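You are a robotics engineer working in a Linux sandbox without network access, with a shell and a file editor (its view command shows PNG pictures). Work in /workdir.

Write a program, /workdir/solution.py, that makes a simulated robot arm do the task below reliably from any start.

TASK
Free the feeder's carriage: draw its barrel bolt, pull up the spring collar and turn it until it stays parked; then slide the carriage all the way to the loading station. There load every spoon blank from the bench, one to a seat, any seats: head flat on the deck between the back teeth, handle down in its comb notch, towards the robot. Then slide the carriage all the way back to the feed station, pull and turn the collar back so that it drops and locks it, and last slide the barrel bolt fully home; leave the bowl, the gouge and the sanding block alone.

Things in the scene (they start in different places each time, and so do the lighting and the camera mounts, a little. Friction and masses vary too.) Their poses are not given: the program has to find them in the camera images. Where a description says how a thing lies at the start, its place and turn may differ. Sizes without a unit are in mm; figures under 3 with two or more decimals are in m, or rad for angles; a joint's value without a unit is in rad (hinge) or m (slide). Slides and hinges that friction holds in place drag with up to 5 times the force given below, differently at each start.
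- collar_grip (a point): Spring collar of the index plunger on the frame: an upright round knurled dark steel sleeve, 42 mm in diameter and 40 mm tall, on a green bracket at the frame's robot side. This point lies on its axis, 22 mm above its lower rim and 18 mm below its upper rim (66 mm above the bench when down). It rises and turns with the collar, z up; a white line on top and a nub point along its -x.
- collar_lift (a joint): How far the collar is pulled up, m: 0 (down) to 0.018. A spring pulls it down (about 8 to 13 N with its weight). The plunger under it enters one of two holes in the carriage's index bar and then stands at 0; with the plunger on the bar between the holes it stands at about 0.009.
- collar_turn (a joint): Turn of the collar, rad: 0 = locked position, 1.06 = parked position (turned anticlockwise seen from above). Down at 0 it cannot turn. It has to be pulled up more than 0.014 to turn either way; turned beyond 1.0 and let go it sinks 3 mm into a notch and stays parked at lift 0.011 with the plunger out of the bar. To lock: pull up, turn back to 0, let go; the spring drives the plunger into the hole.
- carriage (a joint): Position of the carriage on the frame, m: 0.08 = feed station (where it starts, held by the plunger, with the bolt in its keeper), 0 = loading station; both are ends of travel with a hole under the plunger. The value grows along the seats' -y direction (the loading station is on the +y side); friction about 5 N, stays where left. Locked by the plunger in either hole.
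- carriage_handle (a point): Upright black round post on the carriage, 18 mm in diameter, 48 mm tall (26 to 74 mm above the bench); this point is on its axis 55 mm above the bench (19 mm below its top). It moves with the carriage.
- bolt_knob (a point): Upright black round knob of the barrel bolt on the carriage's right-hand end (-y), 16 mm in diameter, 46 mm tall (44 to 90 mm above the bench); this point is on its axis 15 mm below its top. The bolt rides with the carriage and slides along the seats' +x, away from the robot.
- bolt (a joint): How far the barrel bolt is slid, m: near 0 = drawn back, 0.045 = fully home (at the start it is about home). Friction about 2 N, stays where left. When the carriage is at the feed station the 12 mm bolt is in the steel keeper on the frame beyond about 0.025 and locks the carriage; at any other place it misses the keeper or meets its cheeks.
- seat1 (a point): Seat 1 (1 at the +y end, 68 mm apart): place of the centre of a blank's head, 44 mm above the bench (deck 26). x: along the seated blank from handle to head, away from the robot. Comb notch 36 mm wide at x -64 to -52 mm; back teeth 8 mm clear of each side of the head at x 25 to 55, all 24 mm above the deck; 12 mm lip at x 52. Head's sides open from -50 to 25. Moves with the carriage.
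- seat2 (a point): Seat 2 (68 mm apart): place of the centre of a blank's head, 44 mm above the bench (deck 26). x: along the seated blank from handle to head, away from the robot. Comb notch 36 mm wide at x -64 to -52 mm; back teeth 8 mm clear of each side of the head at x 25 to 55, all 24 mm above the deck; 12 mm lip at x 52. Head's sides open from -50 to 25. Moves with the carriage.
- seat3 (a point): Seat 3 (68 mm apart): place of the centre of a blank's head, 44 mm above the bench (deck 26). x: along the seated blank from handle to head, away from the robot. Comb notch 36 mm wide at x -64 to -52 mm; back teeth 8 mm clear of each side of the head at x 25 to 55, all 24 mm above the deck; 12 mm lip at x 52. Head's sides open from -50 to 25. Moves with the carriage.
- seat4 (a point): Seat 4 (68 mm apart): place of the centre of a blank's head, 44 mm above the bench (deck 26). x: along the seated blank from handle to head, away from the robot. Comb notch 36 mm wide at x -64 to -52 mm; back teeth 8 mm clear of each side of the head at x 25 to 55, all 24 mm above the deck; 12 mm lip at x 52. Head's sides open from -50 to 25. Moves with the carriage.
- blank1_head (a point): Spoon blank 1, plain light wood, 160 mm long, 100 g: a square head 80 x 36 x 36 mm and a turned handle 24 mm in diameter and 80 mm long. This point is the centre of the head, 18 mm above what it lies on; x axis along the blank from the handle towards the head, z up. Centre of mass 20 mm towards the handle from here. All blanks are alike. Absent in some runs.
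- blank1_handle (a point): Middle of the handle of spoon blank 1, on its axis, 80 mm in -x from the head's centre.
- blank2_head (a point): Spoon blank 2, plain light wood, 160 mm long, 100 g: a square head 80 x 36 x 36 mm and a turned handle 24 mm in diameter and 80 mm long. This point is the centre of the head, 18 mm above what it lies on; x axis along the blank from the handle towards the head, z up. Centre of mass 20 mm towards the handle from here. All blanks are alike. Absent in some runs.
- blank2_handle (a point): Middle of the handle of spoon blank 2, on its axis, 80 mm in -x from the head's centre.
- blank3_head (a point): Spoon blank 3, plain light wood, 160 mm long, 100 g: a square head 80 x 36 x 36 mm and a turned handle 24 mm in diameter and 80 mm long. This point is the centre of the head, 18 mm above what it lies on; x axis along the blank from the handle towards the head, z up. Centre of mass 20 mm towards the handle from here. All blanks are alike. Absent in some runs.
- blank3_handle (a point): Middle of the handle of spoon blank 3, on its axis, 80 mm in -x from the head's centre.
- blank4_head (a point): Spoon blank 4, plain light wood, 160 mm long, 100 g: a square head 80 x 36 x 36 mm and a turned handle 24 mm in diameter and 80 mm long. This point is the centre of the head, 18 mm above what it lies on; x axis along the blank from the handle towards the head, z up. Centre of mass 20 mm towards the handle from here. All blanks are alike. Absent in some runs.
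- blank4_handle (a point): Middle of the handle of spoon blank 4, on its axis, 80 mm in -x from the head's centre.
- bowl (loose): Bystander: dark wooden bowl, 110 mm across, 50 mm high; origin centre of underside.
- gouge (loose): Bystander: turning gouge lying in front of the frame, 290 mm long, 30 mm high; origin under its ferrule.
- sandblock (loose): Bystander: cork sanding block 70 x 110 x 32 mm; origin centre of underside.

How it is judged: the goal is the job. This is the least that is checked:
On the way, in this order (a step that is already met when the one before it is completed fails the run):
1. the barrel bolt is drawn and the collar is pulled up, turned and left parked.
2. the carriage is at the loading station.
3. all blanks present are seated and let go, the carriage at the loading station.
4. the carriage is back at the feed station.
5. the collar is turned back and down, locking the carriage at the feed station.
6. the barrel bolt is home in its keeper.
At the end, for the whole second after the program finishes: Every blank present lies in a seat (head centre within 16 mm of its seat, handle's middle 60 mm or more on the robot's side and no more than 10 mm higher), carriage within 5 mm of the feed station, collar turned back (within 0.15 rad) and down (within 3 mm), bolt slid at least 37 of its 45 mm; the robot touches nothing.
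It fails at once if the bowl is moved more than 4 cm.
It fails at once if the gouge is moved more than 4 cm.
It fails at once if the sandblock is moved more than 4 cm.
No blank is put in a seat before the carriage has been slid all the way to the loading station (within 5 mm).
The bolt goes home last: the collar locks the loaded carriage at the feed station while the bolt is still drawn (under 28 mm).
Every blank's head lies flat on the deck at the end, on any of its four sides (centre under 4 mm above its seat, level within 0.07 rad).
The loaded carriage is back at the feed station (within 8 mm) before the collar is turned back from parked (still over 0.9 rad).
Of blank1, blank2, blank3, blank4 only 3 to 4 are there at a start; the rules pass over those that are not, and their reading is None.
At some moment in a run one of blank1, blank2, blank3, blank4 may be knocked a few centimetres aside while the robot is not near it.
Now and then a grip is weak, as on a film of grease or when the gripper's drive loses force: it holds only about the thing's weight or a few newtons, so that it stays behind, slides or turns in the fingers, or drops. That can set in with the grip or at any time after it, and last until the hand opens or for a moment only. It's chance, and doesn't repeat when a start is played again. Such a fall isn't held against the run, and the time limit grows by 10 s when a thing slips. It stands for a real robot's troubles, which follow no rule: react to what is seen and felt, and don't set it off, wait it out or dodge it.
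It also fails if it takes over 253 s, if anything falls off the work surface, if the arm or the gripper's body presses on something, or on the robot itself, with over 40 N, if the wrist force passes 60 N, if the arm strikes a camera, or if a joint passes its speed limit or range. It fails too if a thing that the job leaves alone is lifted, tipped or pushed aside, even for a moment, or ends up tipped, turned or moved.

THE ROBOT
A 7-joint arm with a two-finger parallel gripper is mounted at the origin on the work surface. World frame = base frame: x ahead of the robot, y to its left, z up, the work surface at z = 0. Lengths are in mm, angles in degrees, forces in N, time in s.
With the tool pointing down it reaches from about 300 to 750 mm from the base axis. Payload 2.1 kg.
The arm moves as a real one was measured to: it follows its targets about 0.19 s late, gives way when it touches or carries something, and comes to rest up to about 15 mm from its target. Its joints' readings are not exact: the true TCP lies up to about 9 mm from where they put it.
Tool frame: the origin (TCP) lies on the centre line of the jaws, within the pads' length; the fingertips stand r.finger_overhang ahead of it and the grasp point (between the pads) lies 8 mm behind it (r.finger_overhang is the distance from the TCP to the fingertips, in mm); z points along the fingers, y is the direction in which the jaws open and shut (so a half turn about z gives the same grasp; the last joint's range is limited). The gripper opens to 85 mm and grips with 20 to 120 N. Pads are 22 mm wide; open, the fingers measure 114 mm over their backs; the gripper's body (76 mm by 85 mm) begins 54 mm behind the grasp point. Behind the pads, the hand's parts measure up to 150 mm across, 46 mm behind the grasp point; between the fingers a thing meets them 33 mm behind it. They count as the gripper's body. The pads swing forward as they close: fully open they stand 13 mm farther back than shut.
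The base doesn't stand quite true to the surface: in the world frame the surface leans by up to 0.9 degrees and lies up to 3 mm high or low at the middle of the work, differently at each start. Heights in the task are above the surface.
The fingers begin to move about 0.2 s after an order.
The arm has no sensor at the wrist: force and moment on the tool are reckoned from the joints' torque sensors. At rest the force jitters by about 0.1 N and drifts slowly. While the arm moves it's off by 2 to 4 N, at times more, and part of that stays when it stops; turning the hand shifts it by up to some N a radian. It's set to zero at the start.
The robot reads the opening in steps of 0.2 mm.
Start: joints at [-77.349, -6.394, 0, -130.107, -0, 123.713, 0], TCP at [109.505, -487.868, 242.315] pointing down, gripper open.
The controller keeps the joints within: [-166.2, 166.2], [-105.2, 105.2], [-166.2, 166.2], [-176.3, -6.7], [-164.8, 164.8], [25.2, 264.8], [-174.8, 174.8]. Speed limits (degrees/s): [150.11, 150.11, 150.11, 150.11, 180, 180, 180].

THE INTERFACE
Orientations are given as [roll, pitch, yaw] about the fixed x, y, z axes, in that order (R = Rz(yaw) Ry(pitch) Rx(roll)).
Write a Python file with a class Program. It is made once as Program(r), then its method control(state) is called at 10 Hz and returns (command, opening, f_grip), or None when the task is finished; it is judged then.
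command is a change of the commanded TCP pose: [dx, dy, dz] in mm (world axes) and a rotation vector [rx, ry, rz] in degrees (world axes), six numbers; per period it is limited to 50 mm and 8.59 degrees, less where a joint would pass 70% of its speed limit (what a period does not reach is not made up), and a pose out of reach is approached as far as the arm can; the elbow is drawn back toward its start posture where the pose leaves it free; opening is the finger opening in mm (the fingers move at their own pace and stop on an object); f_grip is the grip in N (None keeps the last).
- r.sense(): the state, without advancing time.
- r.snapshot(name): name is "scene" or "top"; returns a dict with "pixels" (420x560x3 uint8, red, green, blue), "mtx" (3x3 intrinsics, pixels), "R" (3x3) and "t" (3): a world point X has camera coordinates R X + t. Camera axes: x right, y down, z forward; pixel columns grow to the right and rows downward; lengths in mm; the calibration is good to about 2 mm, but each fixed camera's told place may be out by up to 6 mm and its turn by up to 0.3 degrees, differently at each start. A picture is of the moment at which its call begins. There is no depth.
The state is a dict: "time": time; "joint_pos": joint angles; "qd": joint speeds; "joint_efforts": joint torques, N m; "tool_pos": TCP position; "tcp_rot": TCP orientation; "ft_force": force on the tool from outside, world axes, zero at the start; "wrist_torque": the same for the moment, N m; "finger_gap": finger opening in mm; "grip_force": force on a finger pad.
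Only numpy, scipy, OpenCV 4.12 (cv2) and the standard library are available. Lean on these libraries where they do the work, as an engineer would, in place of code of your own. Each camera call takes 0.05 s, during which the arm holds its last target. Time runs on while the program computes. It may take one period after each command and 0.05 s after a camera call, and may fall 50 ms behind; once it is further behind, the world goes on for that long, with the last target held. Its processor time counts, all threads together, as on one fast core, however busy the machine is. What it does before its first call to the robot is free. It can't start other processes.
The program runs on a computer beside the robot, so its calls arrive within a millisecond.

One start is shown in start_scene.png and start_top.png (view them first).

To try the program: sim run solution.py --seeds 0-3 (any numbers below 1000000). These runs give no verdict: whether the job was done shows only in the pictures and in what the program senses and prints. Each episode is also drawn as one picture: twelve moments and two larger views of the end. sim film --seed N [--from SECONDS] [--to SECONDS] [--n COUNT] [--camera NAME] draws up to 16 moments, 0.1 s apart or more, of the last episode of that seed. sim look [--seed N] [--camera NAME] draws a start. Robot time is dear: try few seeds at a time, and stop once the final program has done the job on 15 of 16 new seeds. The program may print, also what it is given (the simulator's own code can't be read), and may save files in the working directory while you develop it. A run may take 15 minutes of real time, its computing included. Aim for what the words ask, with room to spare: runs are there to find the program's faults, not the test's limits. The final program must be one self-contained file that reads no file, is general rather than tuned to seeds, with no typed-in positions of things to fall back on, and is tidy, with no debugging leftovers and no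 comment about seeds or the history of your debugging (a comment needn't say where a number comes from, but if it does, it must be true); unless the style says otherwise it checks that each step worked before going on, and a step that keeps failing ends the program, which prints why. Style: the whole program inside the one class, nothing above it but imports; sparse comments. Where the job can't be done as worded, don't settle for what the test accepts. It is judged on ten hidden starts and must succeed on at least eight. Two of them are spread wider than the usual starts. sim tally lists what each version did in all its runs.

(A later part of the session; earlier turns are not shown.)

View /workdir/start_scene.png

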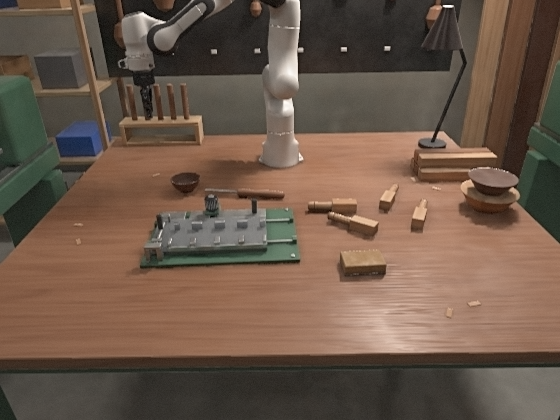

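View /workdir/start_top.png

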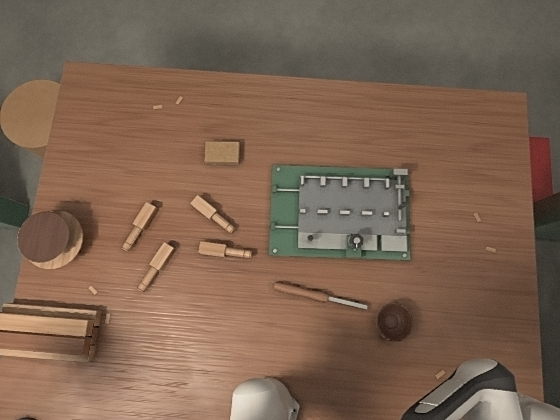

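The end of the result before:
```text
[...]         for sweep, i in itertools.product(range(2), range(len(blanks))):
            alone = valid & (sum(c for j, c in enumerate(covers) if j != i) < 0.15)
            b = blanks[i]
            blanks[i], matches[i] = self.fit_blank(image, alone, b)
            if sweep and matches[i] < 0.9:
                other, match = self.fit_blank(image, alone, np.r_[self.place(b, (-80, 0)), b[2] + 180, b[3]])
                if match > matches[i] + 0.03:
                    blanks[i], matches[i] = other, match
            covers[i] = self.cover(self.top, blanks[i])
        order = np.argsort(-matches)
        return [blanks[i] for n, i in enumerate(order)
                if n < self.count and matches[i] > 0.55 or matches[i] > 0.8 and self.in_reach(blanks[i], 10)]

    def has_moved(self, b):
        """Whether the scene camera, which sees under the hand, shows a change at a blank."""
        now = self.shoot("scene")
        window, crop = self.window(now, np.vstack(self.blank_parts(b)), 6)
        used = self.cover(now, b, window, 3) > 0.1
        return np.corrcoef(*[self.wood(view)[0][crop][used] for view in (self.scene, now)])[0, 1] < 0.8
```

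```bash
cd /workdir && sim tally | tail -30; python3 -c "
import cv2,glob,numpy as np
fs=sorted(glob.glob('pics/film_73_200*.png'))+sorted(glob.glob('pics/film_81_20*.png'))
print(cv2.imread(fs[0]).shape)
for k in range(4):
    ims=[]
    for f in fs[4*k:4*k+4]:
        im=cv2.imread(f)[675:].copy(); cv2.putText(im,f[-8:-4],(10,60),0,1,(0,0,255),2); ims.append(im)
    m=np.vstack([np.hstack(ims[:2]),np.hstack(ims[2:])]); cv2.imwrite(f'end{k}.png',m); print(m.shape)
"; sed -n 300,452p solution.py
```

View /workdir/pics/film_81_2010.png

```text
version 1, grab.py: 40 runs, on seeds 0-39; peak wrist force 0 N, highest fall 0 mm, largest shift of a thing to be left alone 0 mm
version 2, exp1.py: 1 runs, on seeds 0; peak wrist force 1 N, highest fall 0 mm, largest shift of a thing to be left alone 0 mm
version 3, exp2.py: 1 runs, on seeds 0; peak wrist force 15 N, highest fall 0 mm, largest shift of a thing to be left alone 0 mm
version 4, dev.py: 1 runs, on seeds 0; peak wrist force 19 N, highest fall 0 mm, largest shift of a thing to be left alone 0 mm
version 5, dev.py: 1 runs, on seeds 0; peak wrist force 31 N, highest fall 0 mm, largest shift of a thing to be left alone 0 mm
version 6, dev.py: 4 runs, on seeds 1-4; peak wrist force 14 N, highest fall 0 mm, largest shift of a thing to be left alone 0 mm
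version 7, dev.py: 4 runs, on seeds 1-4; peak wrist force 32 N, highest fall 0 mm, largest shift of a thing to be left alone 0 mm
version 8, devi.py: 3 runs, on seeds 5-7; peak wrist force 37 N, highest fall 41 mm, largest shift of a thing to be left alone 0 mm
version 9, dev.py: 8 runs, on seeds 100-107; peak wrist force 37 N, highest fall 0 mm, largest shift of a thing to be left alone 5 mm
version 10, dev.py: 2 runs, on seeds 104,106; peak wrist force 35 N, highest fall 0 mm, largest shift of a thing to be left alone 0 mm
version 11, solution.py as it stands: 16 runs, on seeds 2000-2015; peak wrist force 37 N, highest fall 40 mm, largest shift of a thing to be left alone 0 mm
(1125, 1200, 3)
(900, 2400, 3)
(900, 2400, 3)
(900, 2400, 3)
(900, 2400, 3)
        spot = self.place(bed, (along, 0)) + self.offset[:2]
        yield from self.move([*spot, self.ref[2]], self.hand_yaw(spot, bed[2]), speed=250)
        yield from self.settle(3)
        if self.gap > 20:
            yield from self.touch(self.bench_z + hang - 12, 40)
            yield from self.let_go(self.gap + 14)

    def holds_head(self):
        return abs(self.gap - 36) < 3

    # ----------------------------------------------------------------------- arm

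    def read(self, state):
        turn = Rotation.from_euler("xyz", state["tcp_rot"], degrees=True)
        yaw = state["tcp_rot"][2]
        tilt = (turn * Rotation.from_euler("xz", [180, yaw], degrees=True).inv()).as_rotvec(degrees=True)
        if self.ref is not None:
            yaw = self.pose[5] + self.wrap(yaw - self.pose[5])
        self.pose = np.r_[state["tool_pos"], tilt[:2], yaw]
        self.wrench = np.r_[state["ft_force"], state["wrist_torque"]]
        self.gap = state["finger_gap"]
        if self.ref is None:
            self.ref = self.pose * [1, 1, 1, 0, 0, 1]
            self.sent = np.tile(self.pose, (len(self.LAG), 1))

    def command(self):
        """Step towards ref plus an estimate of what joint friction and sag take away."""
        def turn(p):
            return Rotation.from_rotvec([p[3], p[4], 0], degrees=True) * Rotation.from_euler("z", p[5], degrees=True)

        speed = np.linalg.norm(self.sent[0, :3] - self.sent[-1, :3]) / (4 * self.DT)
        self.bias += 0.6 / (1 + (speed / 100) ** 2) * self.servo * (self.LAG @ self.sent - self.pose - self.bias)
        limit = np.array([20, 20, 20, 4, 4, 6])
        self.bias = np.clip(self.bias, -limit, limit)
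        last = self.sent[0]
        step = self.ref + self.bias - last
        step /= max(1, np.linalg.norm(step[:3]) / 49, np.linalg.norm(step[3:]) / 8.4)
        self.sent = np.vstack([last + step, self.sent[:-1]])
        return np.r_[step[:3], (turn(last + step) * turn(last).inv()).as_rotvec(degrees=True)]

    def at(self, x, y, z):
        """A point of the feeder frame as the arm reads it."""
        return self.place(self.feeder, (x, y, z)) + self.offset

    def overhang(self, gap):
        return self.r.finger_overhang - 13 * (max(gap, 0) / 85) ** 2.4

    def tips(self):
        return self.pose[2] - self.overhang(self.gap)

    def wait(self, done, timeout):
        for _ in range(round(timeout / self.DT)):
            if done():
                return
            yield

    def pause(self, time):
        yield from range(round(time / self.DT))

    def settle(self, tolerance):
        yield from self.wait(lambda: np.linalg.norm((self.pose - self.ref)[[0, 1, 5]]) < tolerance, 1.5)

    def move(self, goal, yaw=None, speed=420, guarded=False):
        """Move on an arc about the base; a guarded move gives up, returning False, on contact."""
        def polar(p, angle):
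            return np.array([np.hypot(p[0], p[1]), np.arctan2(p[1], p[0]), p[2], angle])

        start = polar(self.ref, self.ref[5])
        way = polar(goal, self.ref[5] if yaw is None else yaw) - start
        length = np.linalg.norm([way[0], way[1] * (start[0] + max(way[0], 0)), way[2]])
        swing = np.degrees(way[1])
        time = max(length / speed, abs(swing) / 65, abs(way[3]) / 76, abs(swing - way[3]) / 100, self.DT)
        profile = np.cumsum(np.convolve(np.ones(int(np.ceil(time / self.DT))), [1, 2, 3, 2, 1]))
        push = self.wrench[2]
        for share in profile / profile[-1]:
            radius, bearing, z, angle = start + share * way
            self.ref = np.array([radius * np.cos(bearing), radius * np.sin(bearing), z, 0, 0, angle])
            yield
            if guarded and self.wrench[2] - push > 8:
                self.ref[2] = self.pose[2]
                return False
        return True

    def rise(self, z=None):
        z = self.offset[2] + self.CLEAR_Z if z is None else z
        self.servo[:] = 1
        yield from self.move([*self.ref[:2], max(z, self.ref[2])], speed=160)
        yield from self.wait(lambda: self.pose[2] > z - 12, 1)

    def back_off(self, height):
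        """Rise a little after a touch, allowing for the joints' friction changing sides."""
        self.bias[:3] += [*(-6 * self.pose[:2] / np.hypot(*self.pose[:2])), 5]
        self.servo[:] = 1
        goal = self.ref[2] = self.pose[2] + height
        yield from self.wait(lambda: self.pose[2] > goal - 3, 1)
        yield from self.settle(2)

    def touch(self, lowest, speed=28):
        """Sink until something is felt; False if nothing is."""
        self.servo[2] = 0
        free, heights = self.wrench[2], [self.pose[2]] * 2
        while self.ref[2] > lowest - 12:
            self.ref[2] -= speed * self.DT
            yield
            heights.append(self.pose[2])
            push = self.wrench[2] - free
            if push > 9 or push > 4 and heights[-3] - heights[-1] < 0.3 * speed * self.DT:
                self.ref[2] = self.pose[2] - 2
                return True
        return False

    def shove(self, direction, way, speed, limit):
        """Push until the thing stalls at the end of its way, resists too much or is lost."""
        direction = np.array(direction, float)
        start, free, done = self.pose, self.wrench, [0.0]
        for _ in range(round((way + 160) / speed / self.DT)):
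            self.ref += direction * speed * self.DT
            yield
            done.append((self.pose - start) @ direction)
            arrived = len(done) > 7 and done[-1] - done[-4] < 0.8 and done[-1] > max(way - 4, 0.6 * way)
            if arrived or (free - self.wrench) @ direction > limit or done[-1] > way + 8:
                break
        return done[-1]

    def twist(self, sense):
        """Turn the hand until the collar meets its stop; False if it slips from the fingers."""
        free, height = self.wrench[5], self.pose[2]
        for _ in range(self.PARK_TURN // 4 + 7):
            self.ref[5] += 4 * sense
            yield
            if self.gap < 35 or self.pose[2] > height + 8:
                return False
            if (free - self.wrench[5]) * sense > 1.2:
                break
        yield from self.pause(0.2)
        return True

    def close(self, force):
        self.servo[:] = 0
        self.opening, self.grip = 0, force
        gaps = [self.gap]
        while len(gaps) < 6 or abs(gaps[-1] - gaps[-2]) > 0.5 and len(gaps) < 20:
            yield
            gaps.append(self.gap)
        yield
        return self.gap

    def take(self, spot, yaw, opening, force):
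        """Grip an upright part with the fingertips at spot; returns the gap, 0 if the way is blocked."""
        self.opening = opening
        yield from self.move([*spot[:2], self.offset[2] + self.CLEAR_Z - 5], yaw)
        yield from self.settle(3)
        yield from self.wait(lambda: self.gap > opening - 3, 1)
```

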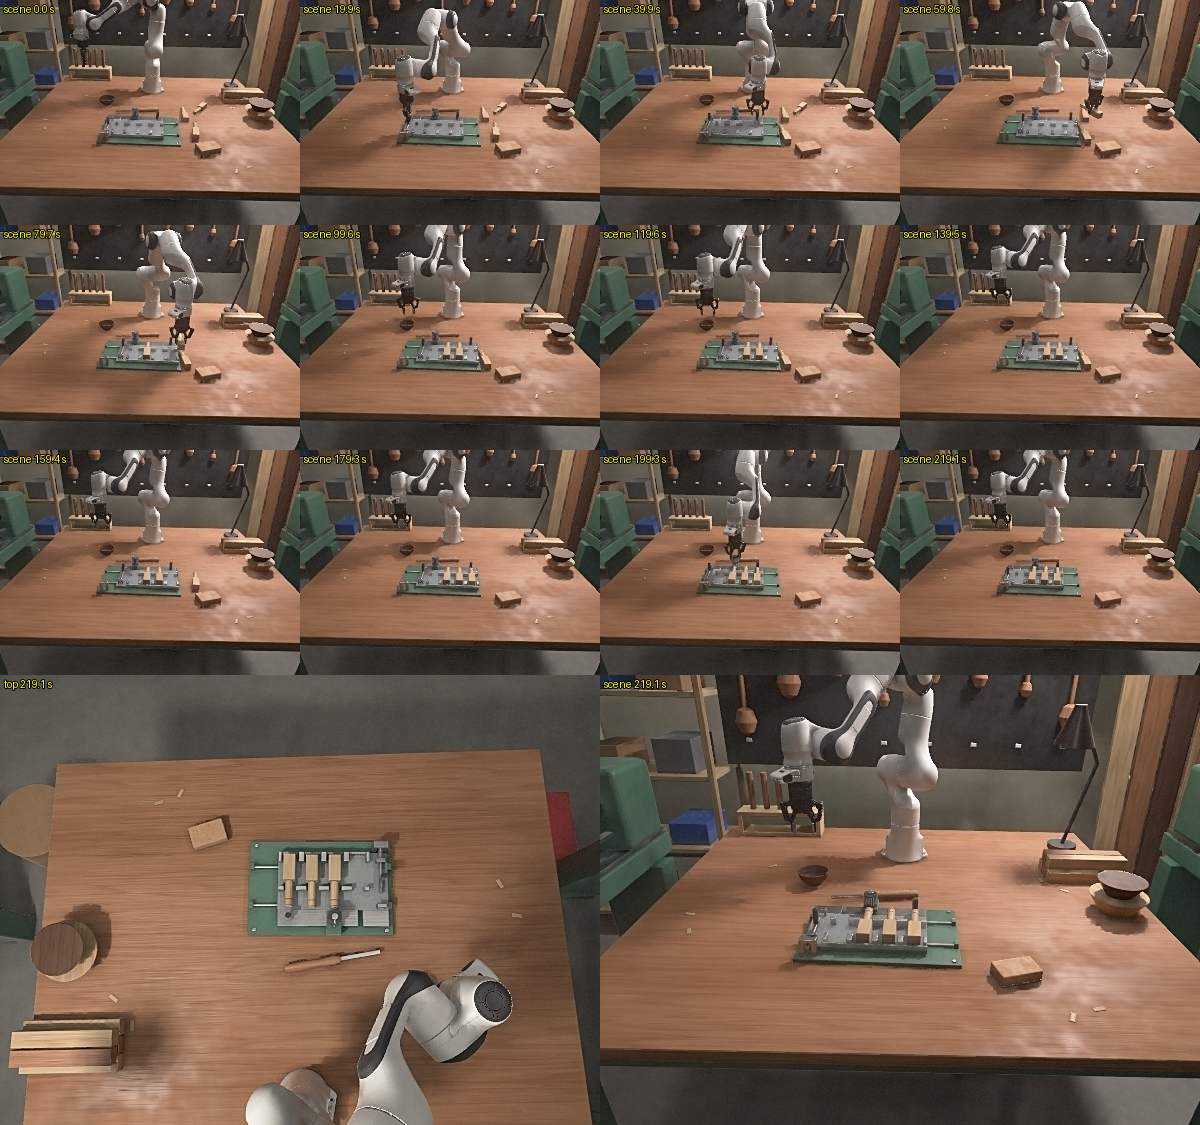

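```bash
cd /workdir && sim film --seed 2010 --from 90 --to 160 --n 16 --camera scene; sim film --seed 2010 --from 97 --to 160 --n 4 --camera top; sim tally --help 2>&1 | head
```

View /workdir/end0.png

View /workdir/end1.png

View /workdir/end2.png

View /workdir/end3.png

```text
picture: /workdir/pics/part_0_2010.png
picture: /workdir/pics/part_1_2010.png
usage: sim tally [-h] [program]

positional arguments:
  program

options:
  -h, --help  show this help message and exit
```

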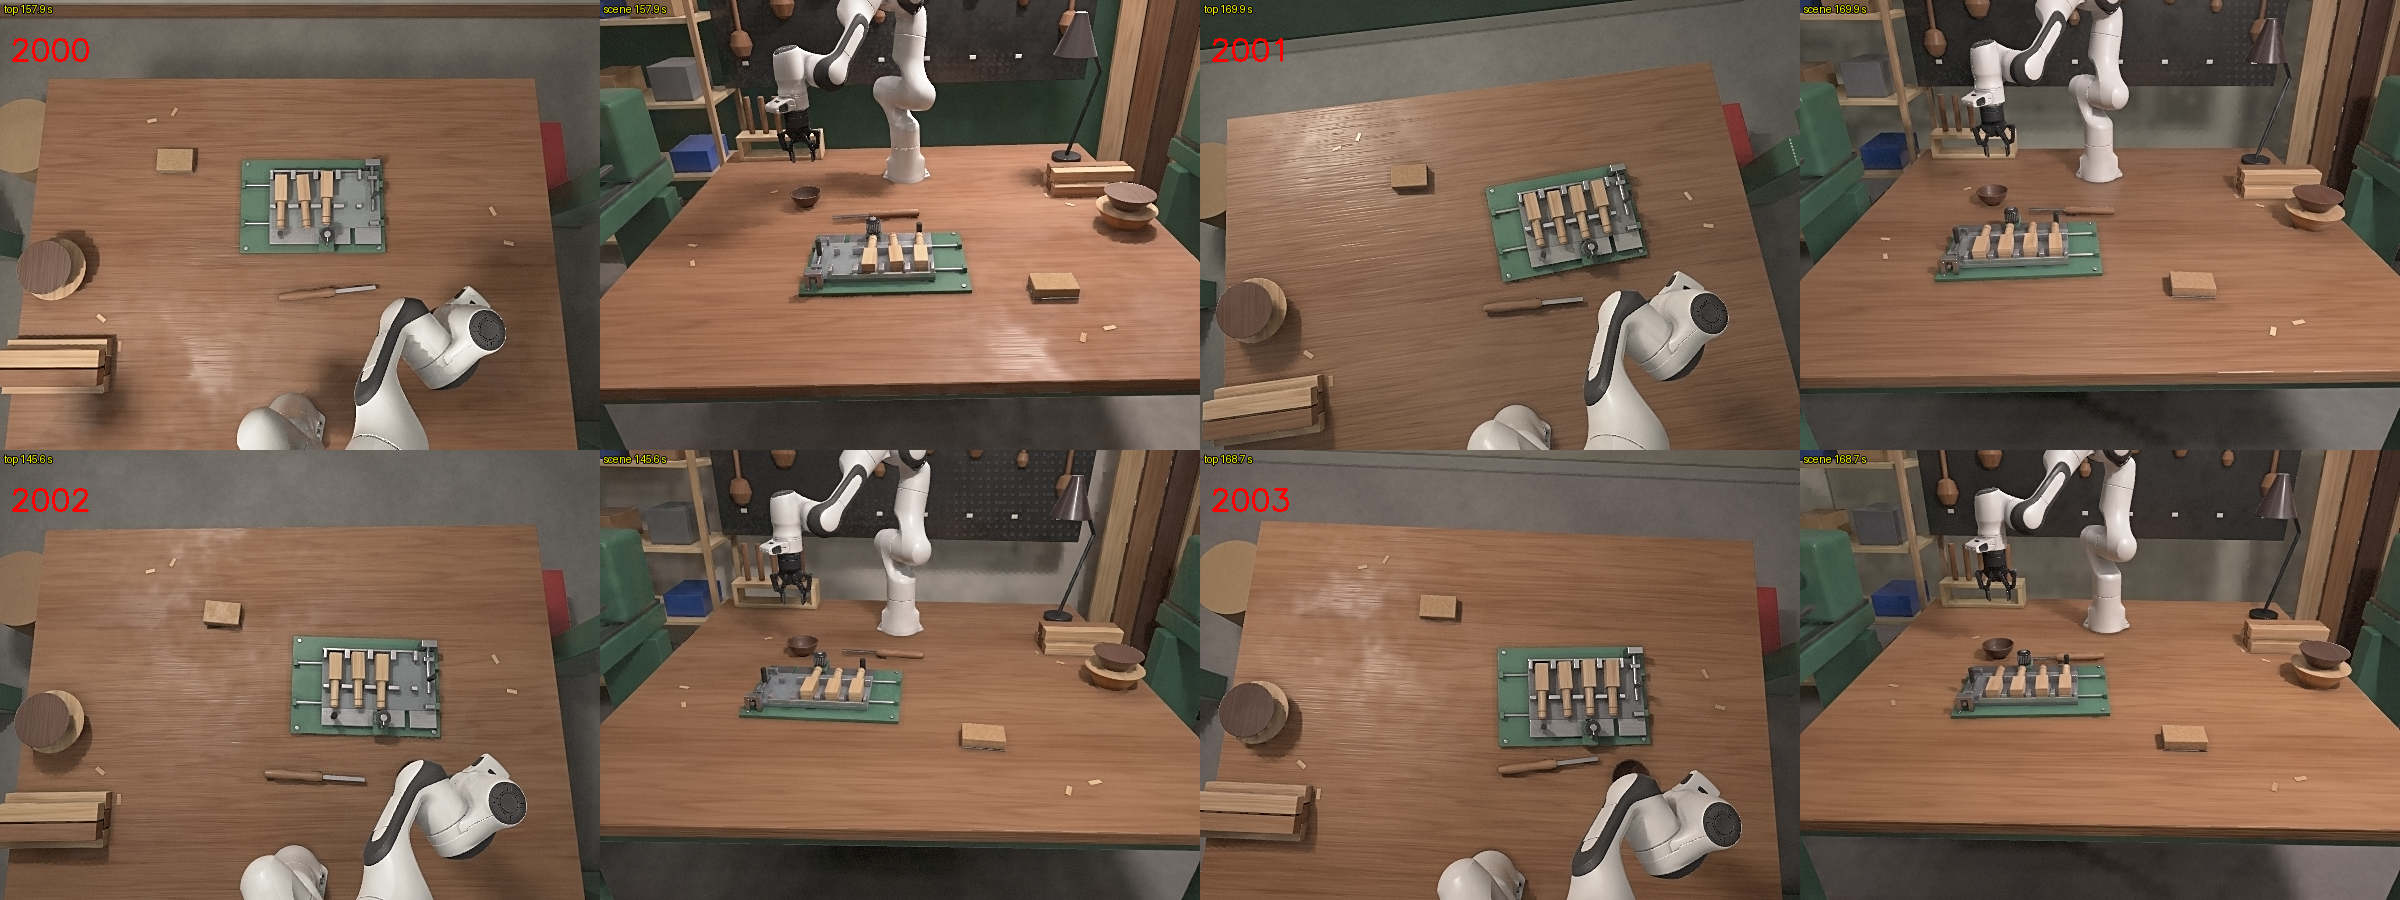

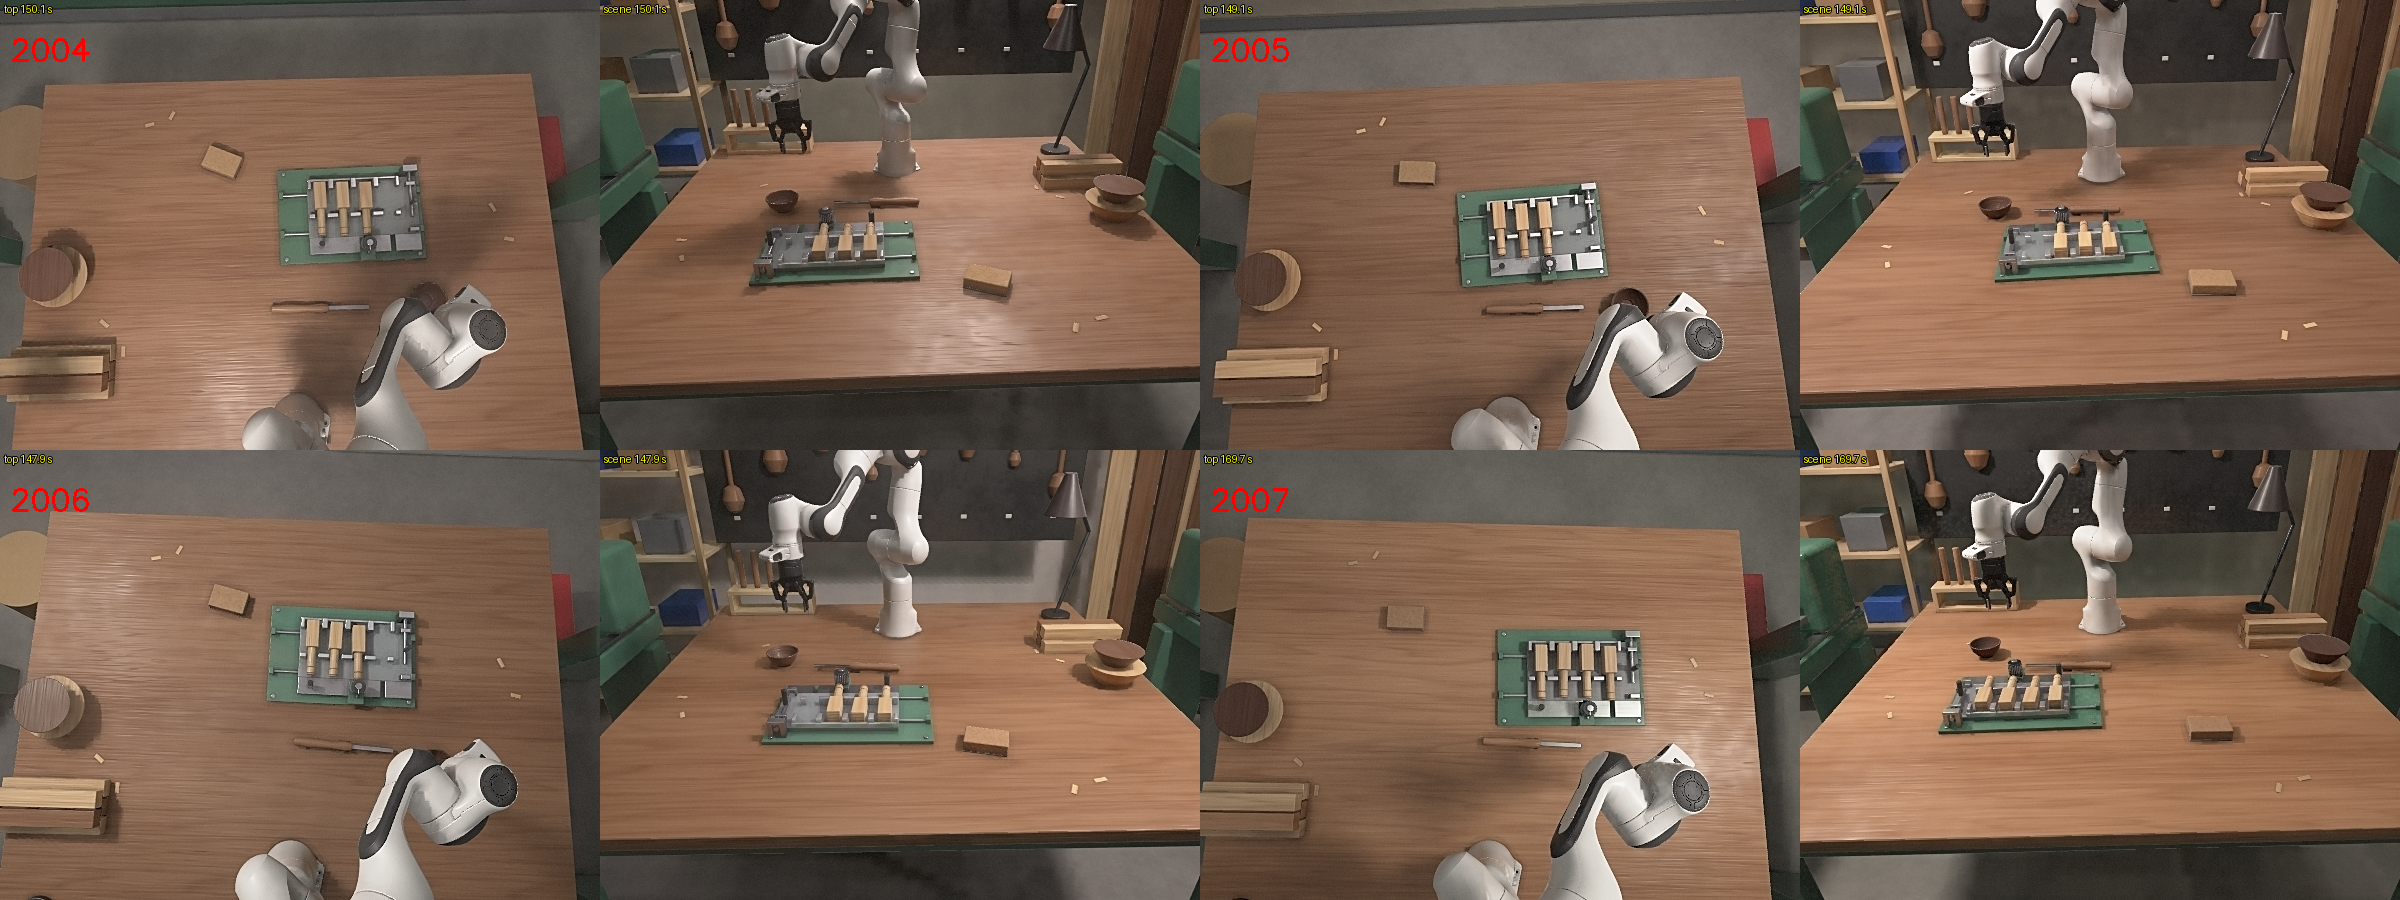

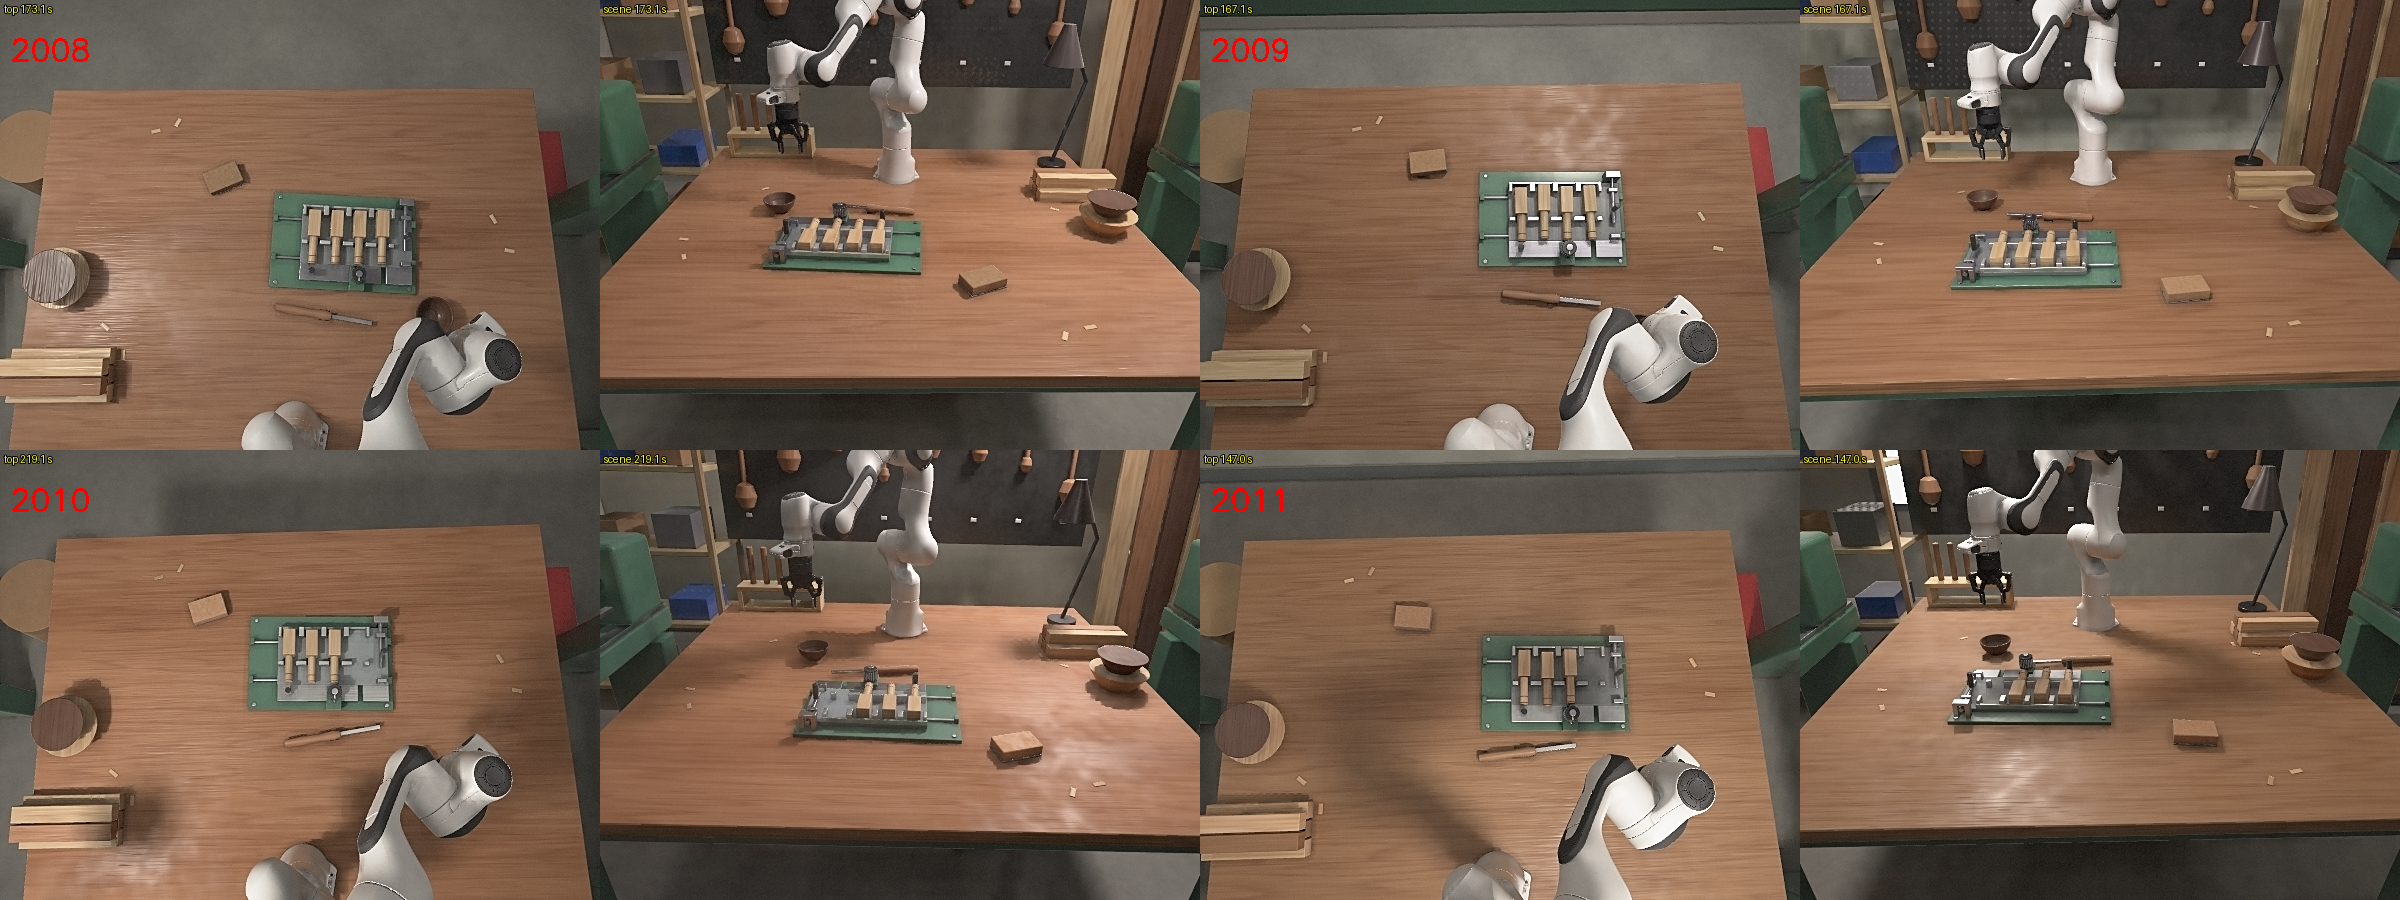

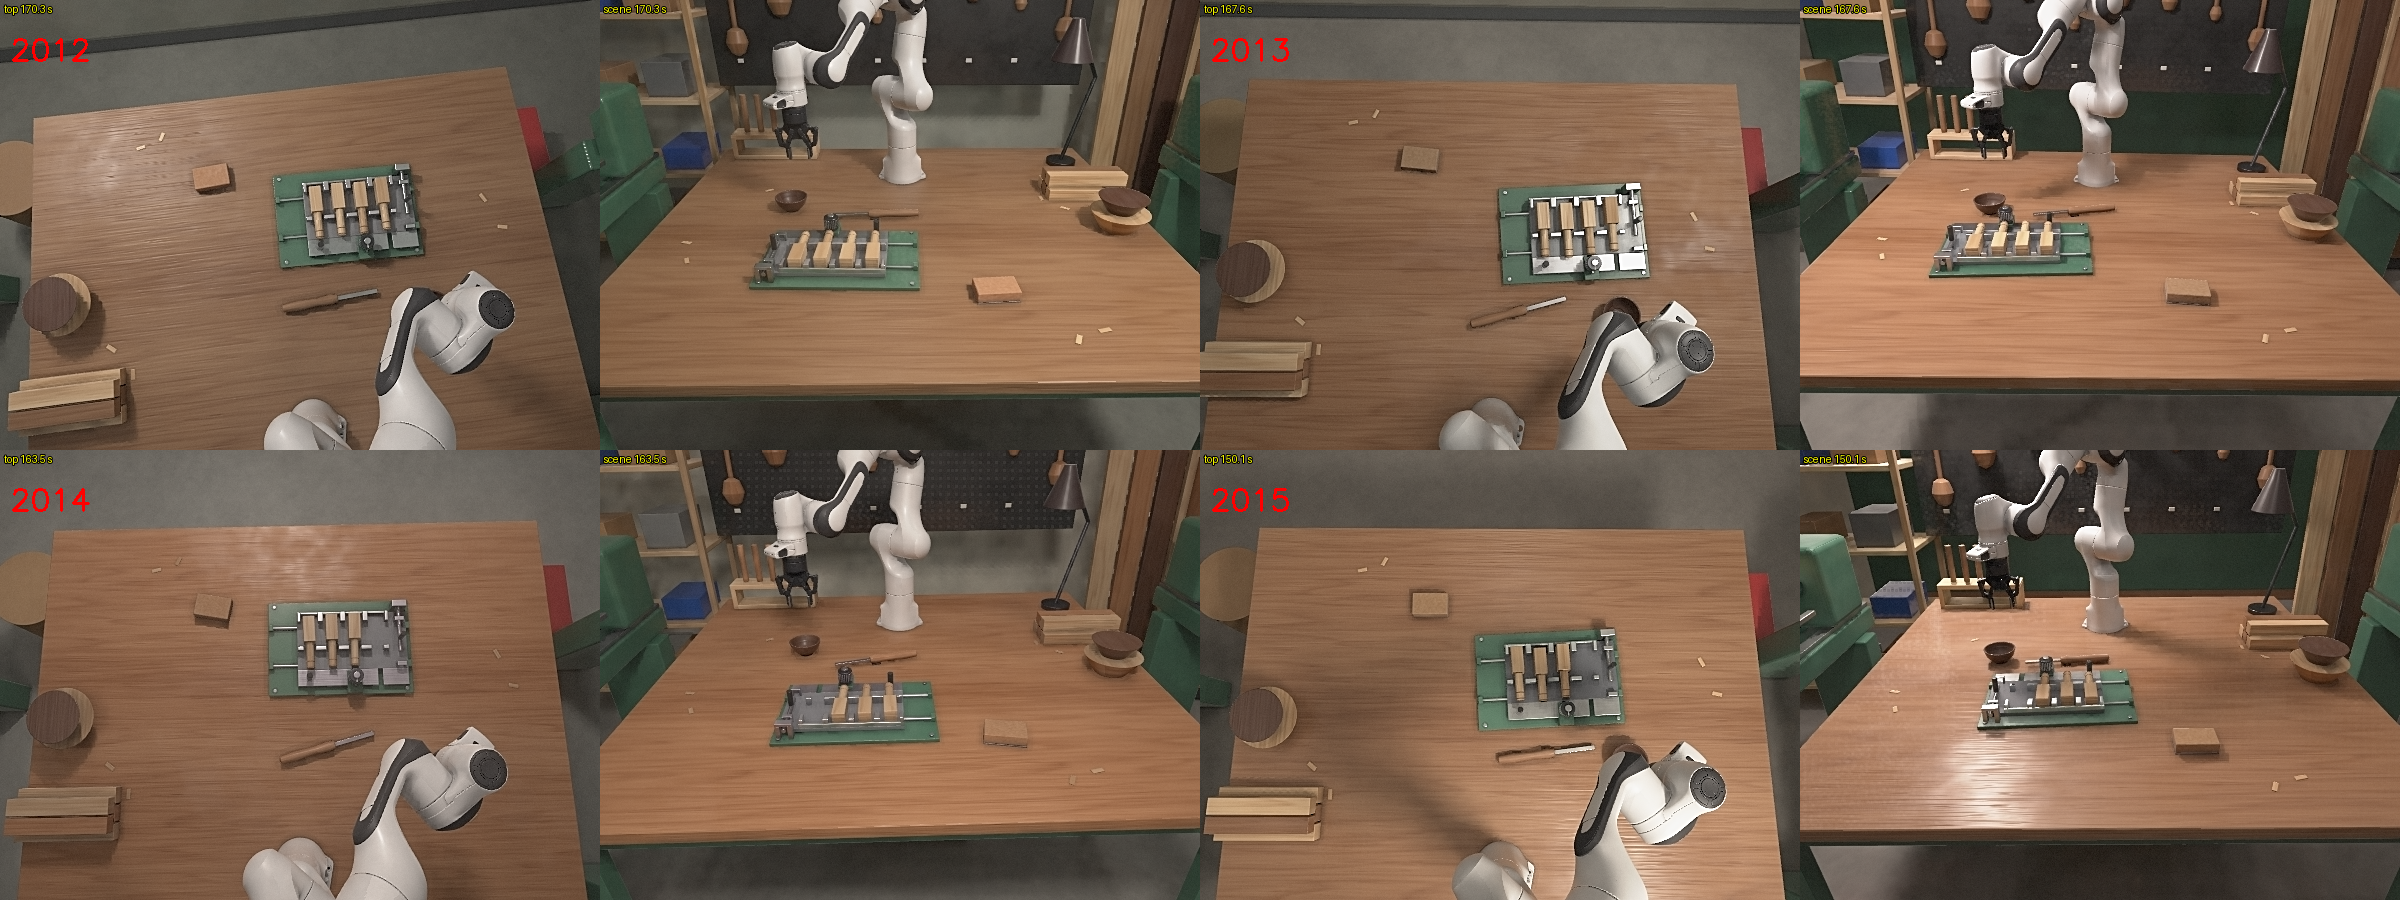

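View /workdir/pics/part_0_2010.png

```bash
cd /workdir && sim film --seed 2000 --from 48 --to 120 --n 16 --camera scene; sim film --seed 2014 --from 48 --to 124 --n 16 --camera scene; sim tally solution.py | tail -20
```

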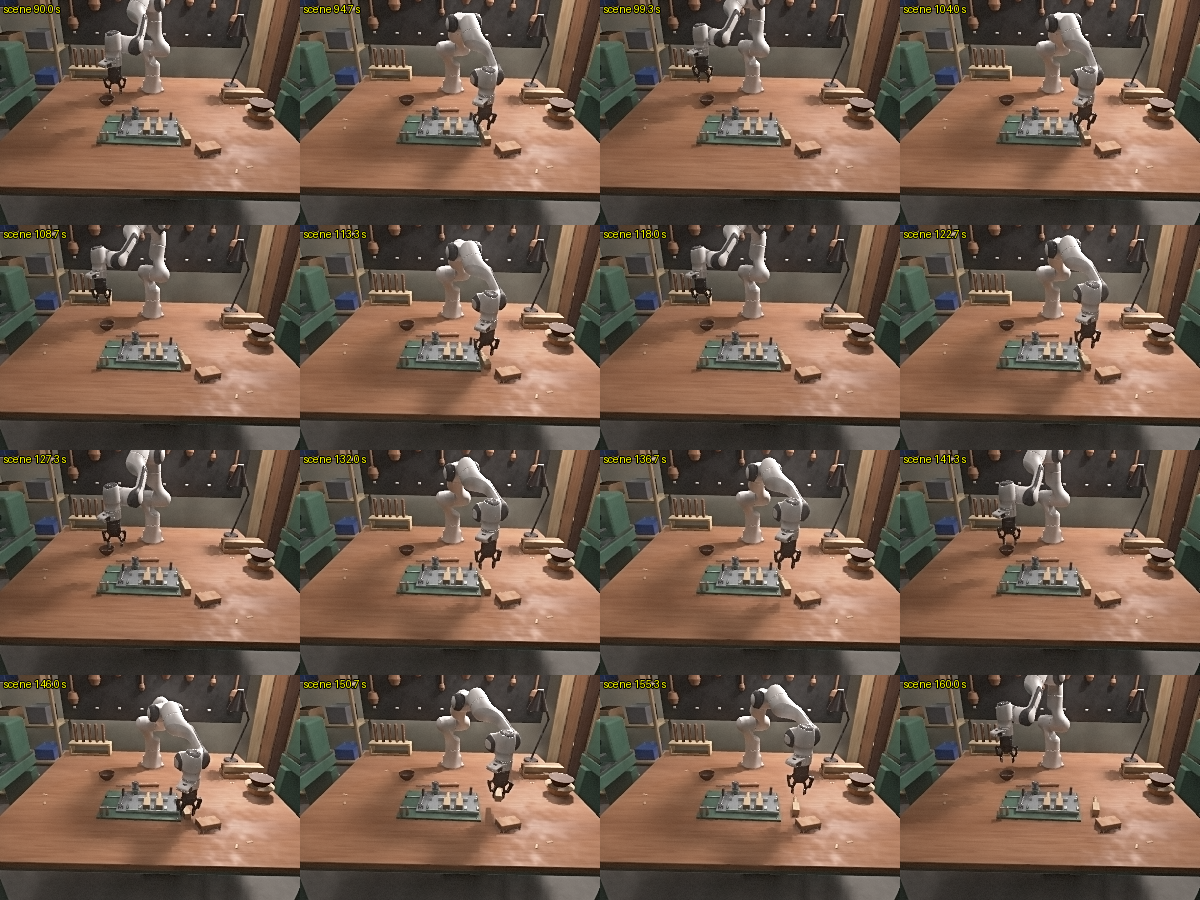

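```text
picture: /workdir/pics/part_2_2000.png
picture: /workdir/pics/part_3_2014.png
version 1, grab.py: 40 runs, on seeds 0-39; peak wrist force 0 N, highest fall 0 mm, largest shift of a thing to be left alone 0 mm
version 2, exp1.py: 1 runs, on seeds 0; peak wrist force 1 N, highest fall 0 mm, largest shift of a thing to be left alone 0 mm
version 3, exp2.py: 1 runs, on seeds 0; peak wrist force 15 N, highest fall 0 mm, largest shift of a thing to be left alone 0 mm
version 4, dev.py: 1 runs, on seeds 0; peak wrist force 19 N, highest fall 0 mm, largest shift of a thing to be left alone 0 mm
version 5, dev.py: 1 runs, on seeds 0; peak wrist force 31 N, highest fall 0 mm, largest shift of a thing to be left alone 0 mm
version 6, dev.py: 4 runs, on seeds 1-4; peak wrist force 14 N, highest fall 0 mm, largest shift of a thing to be left alone 0 mm
version 7, dev.py: 4 runs, on seeds 1-4; peak wrist force 32 N, highest fall 0 mm, largest shift of a thing to be left alone 0 mm
version 8, devi.py: 3 runs, on seeds 5-7; peak wrist force 37 N, highest fall 41 mm, largest shift of a thing to be left alone 0 mm
version 9, dev.py: 8 runs, on seeds 100-107; peak wrist force 37 N, highest fall 0 mm, largest shift of a thing to be left alone 5 mm
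version 10, dev.py: 2 runs, on seeds 104,106; peak wrist force 35 N, highest fall 0 mm, largest shift of a thing to be left alone 0 mm
version 11, solution.py as it stands: 16 runs, on seeds 2000-2015; peak wrist force 37 N, highest fall 40 mm, largest shift of a thing to be left alone 0 mm
```

View /workdir/pics/part_2_2000.png

View /workdir/pics/part_3_2014.png

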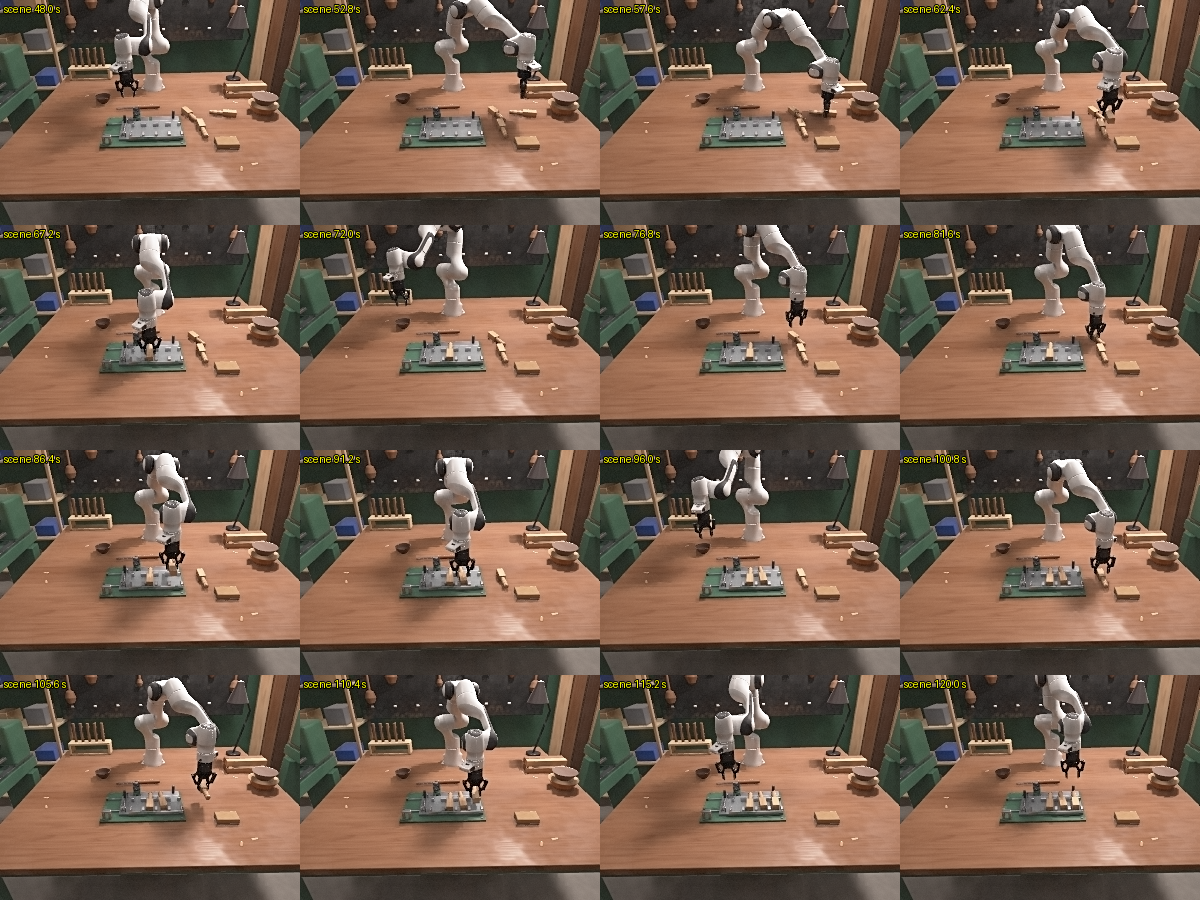

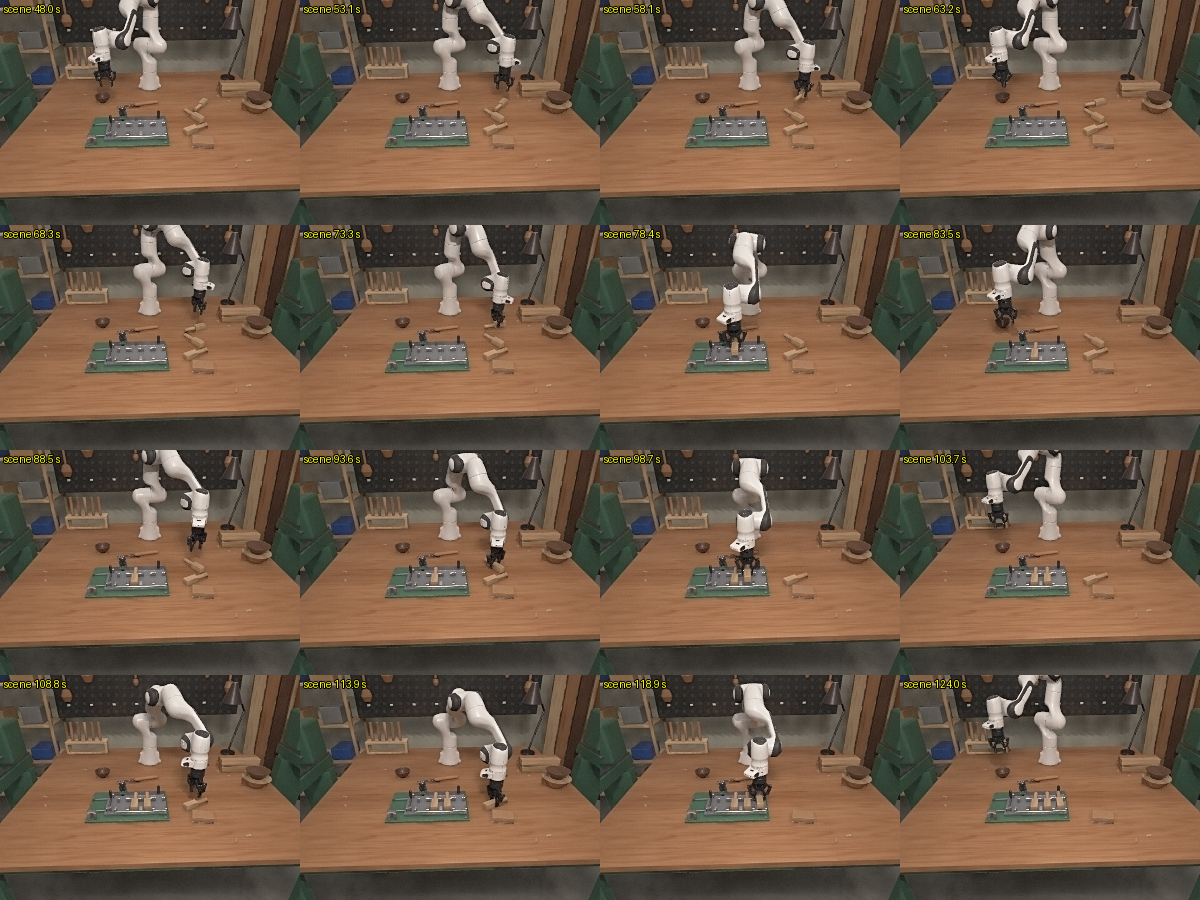

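```bash
cd /workdir && sim film --seed 2014 --from 57.5 --to 60.5 --n 16 --camera scene && python3 -c "
import cv2,numpy as np
im=cv2.imread('pics/part_4_2014.png')
t=[cv2.resize(im[225*i+40:225*i+150,300*j+150:300*j+260],None,fx=2.7,fy=2.7,interpolation=cv2.INTER_CUBIC) for i in range(4) for j in range(4)]
cv2.imwrite('drop.png',np.vstack([np.hstack(t[4*i:4*i+4]) for i in range(4)]))"; grep -nE "open\(|seed|imwrite|debug" solution.py; python3 -m py_compile solution.py && echo ok
```

```text
picture: /workdir/pics/part_4_2014.png
ok
```

View /workdir/drop.png

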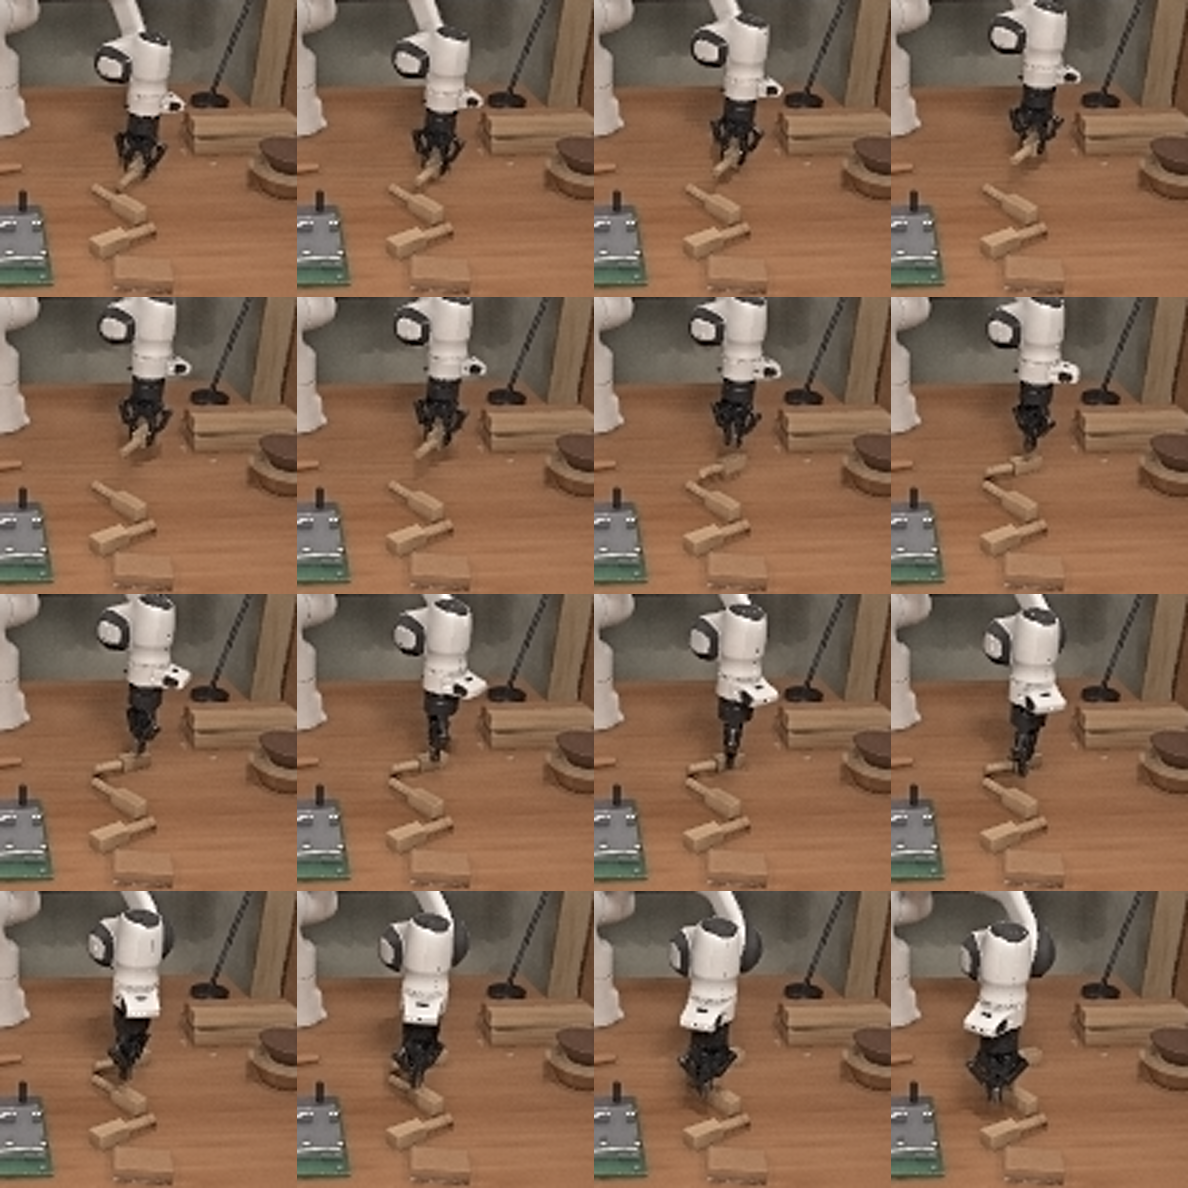

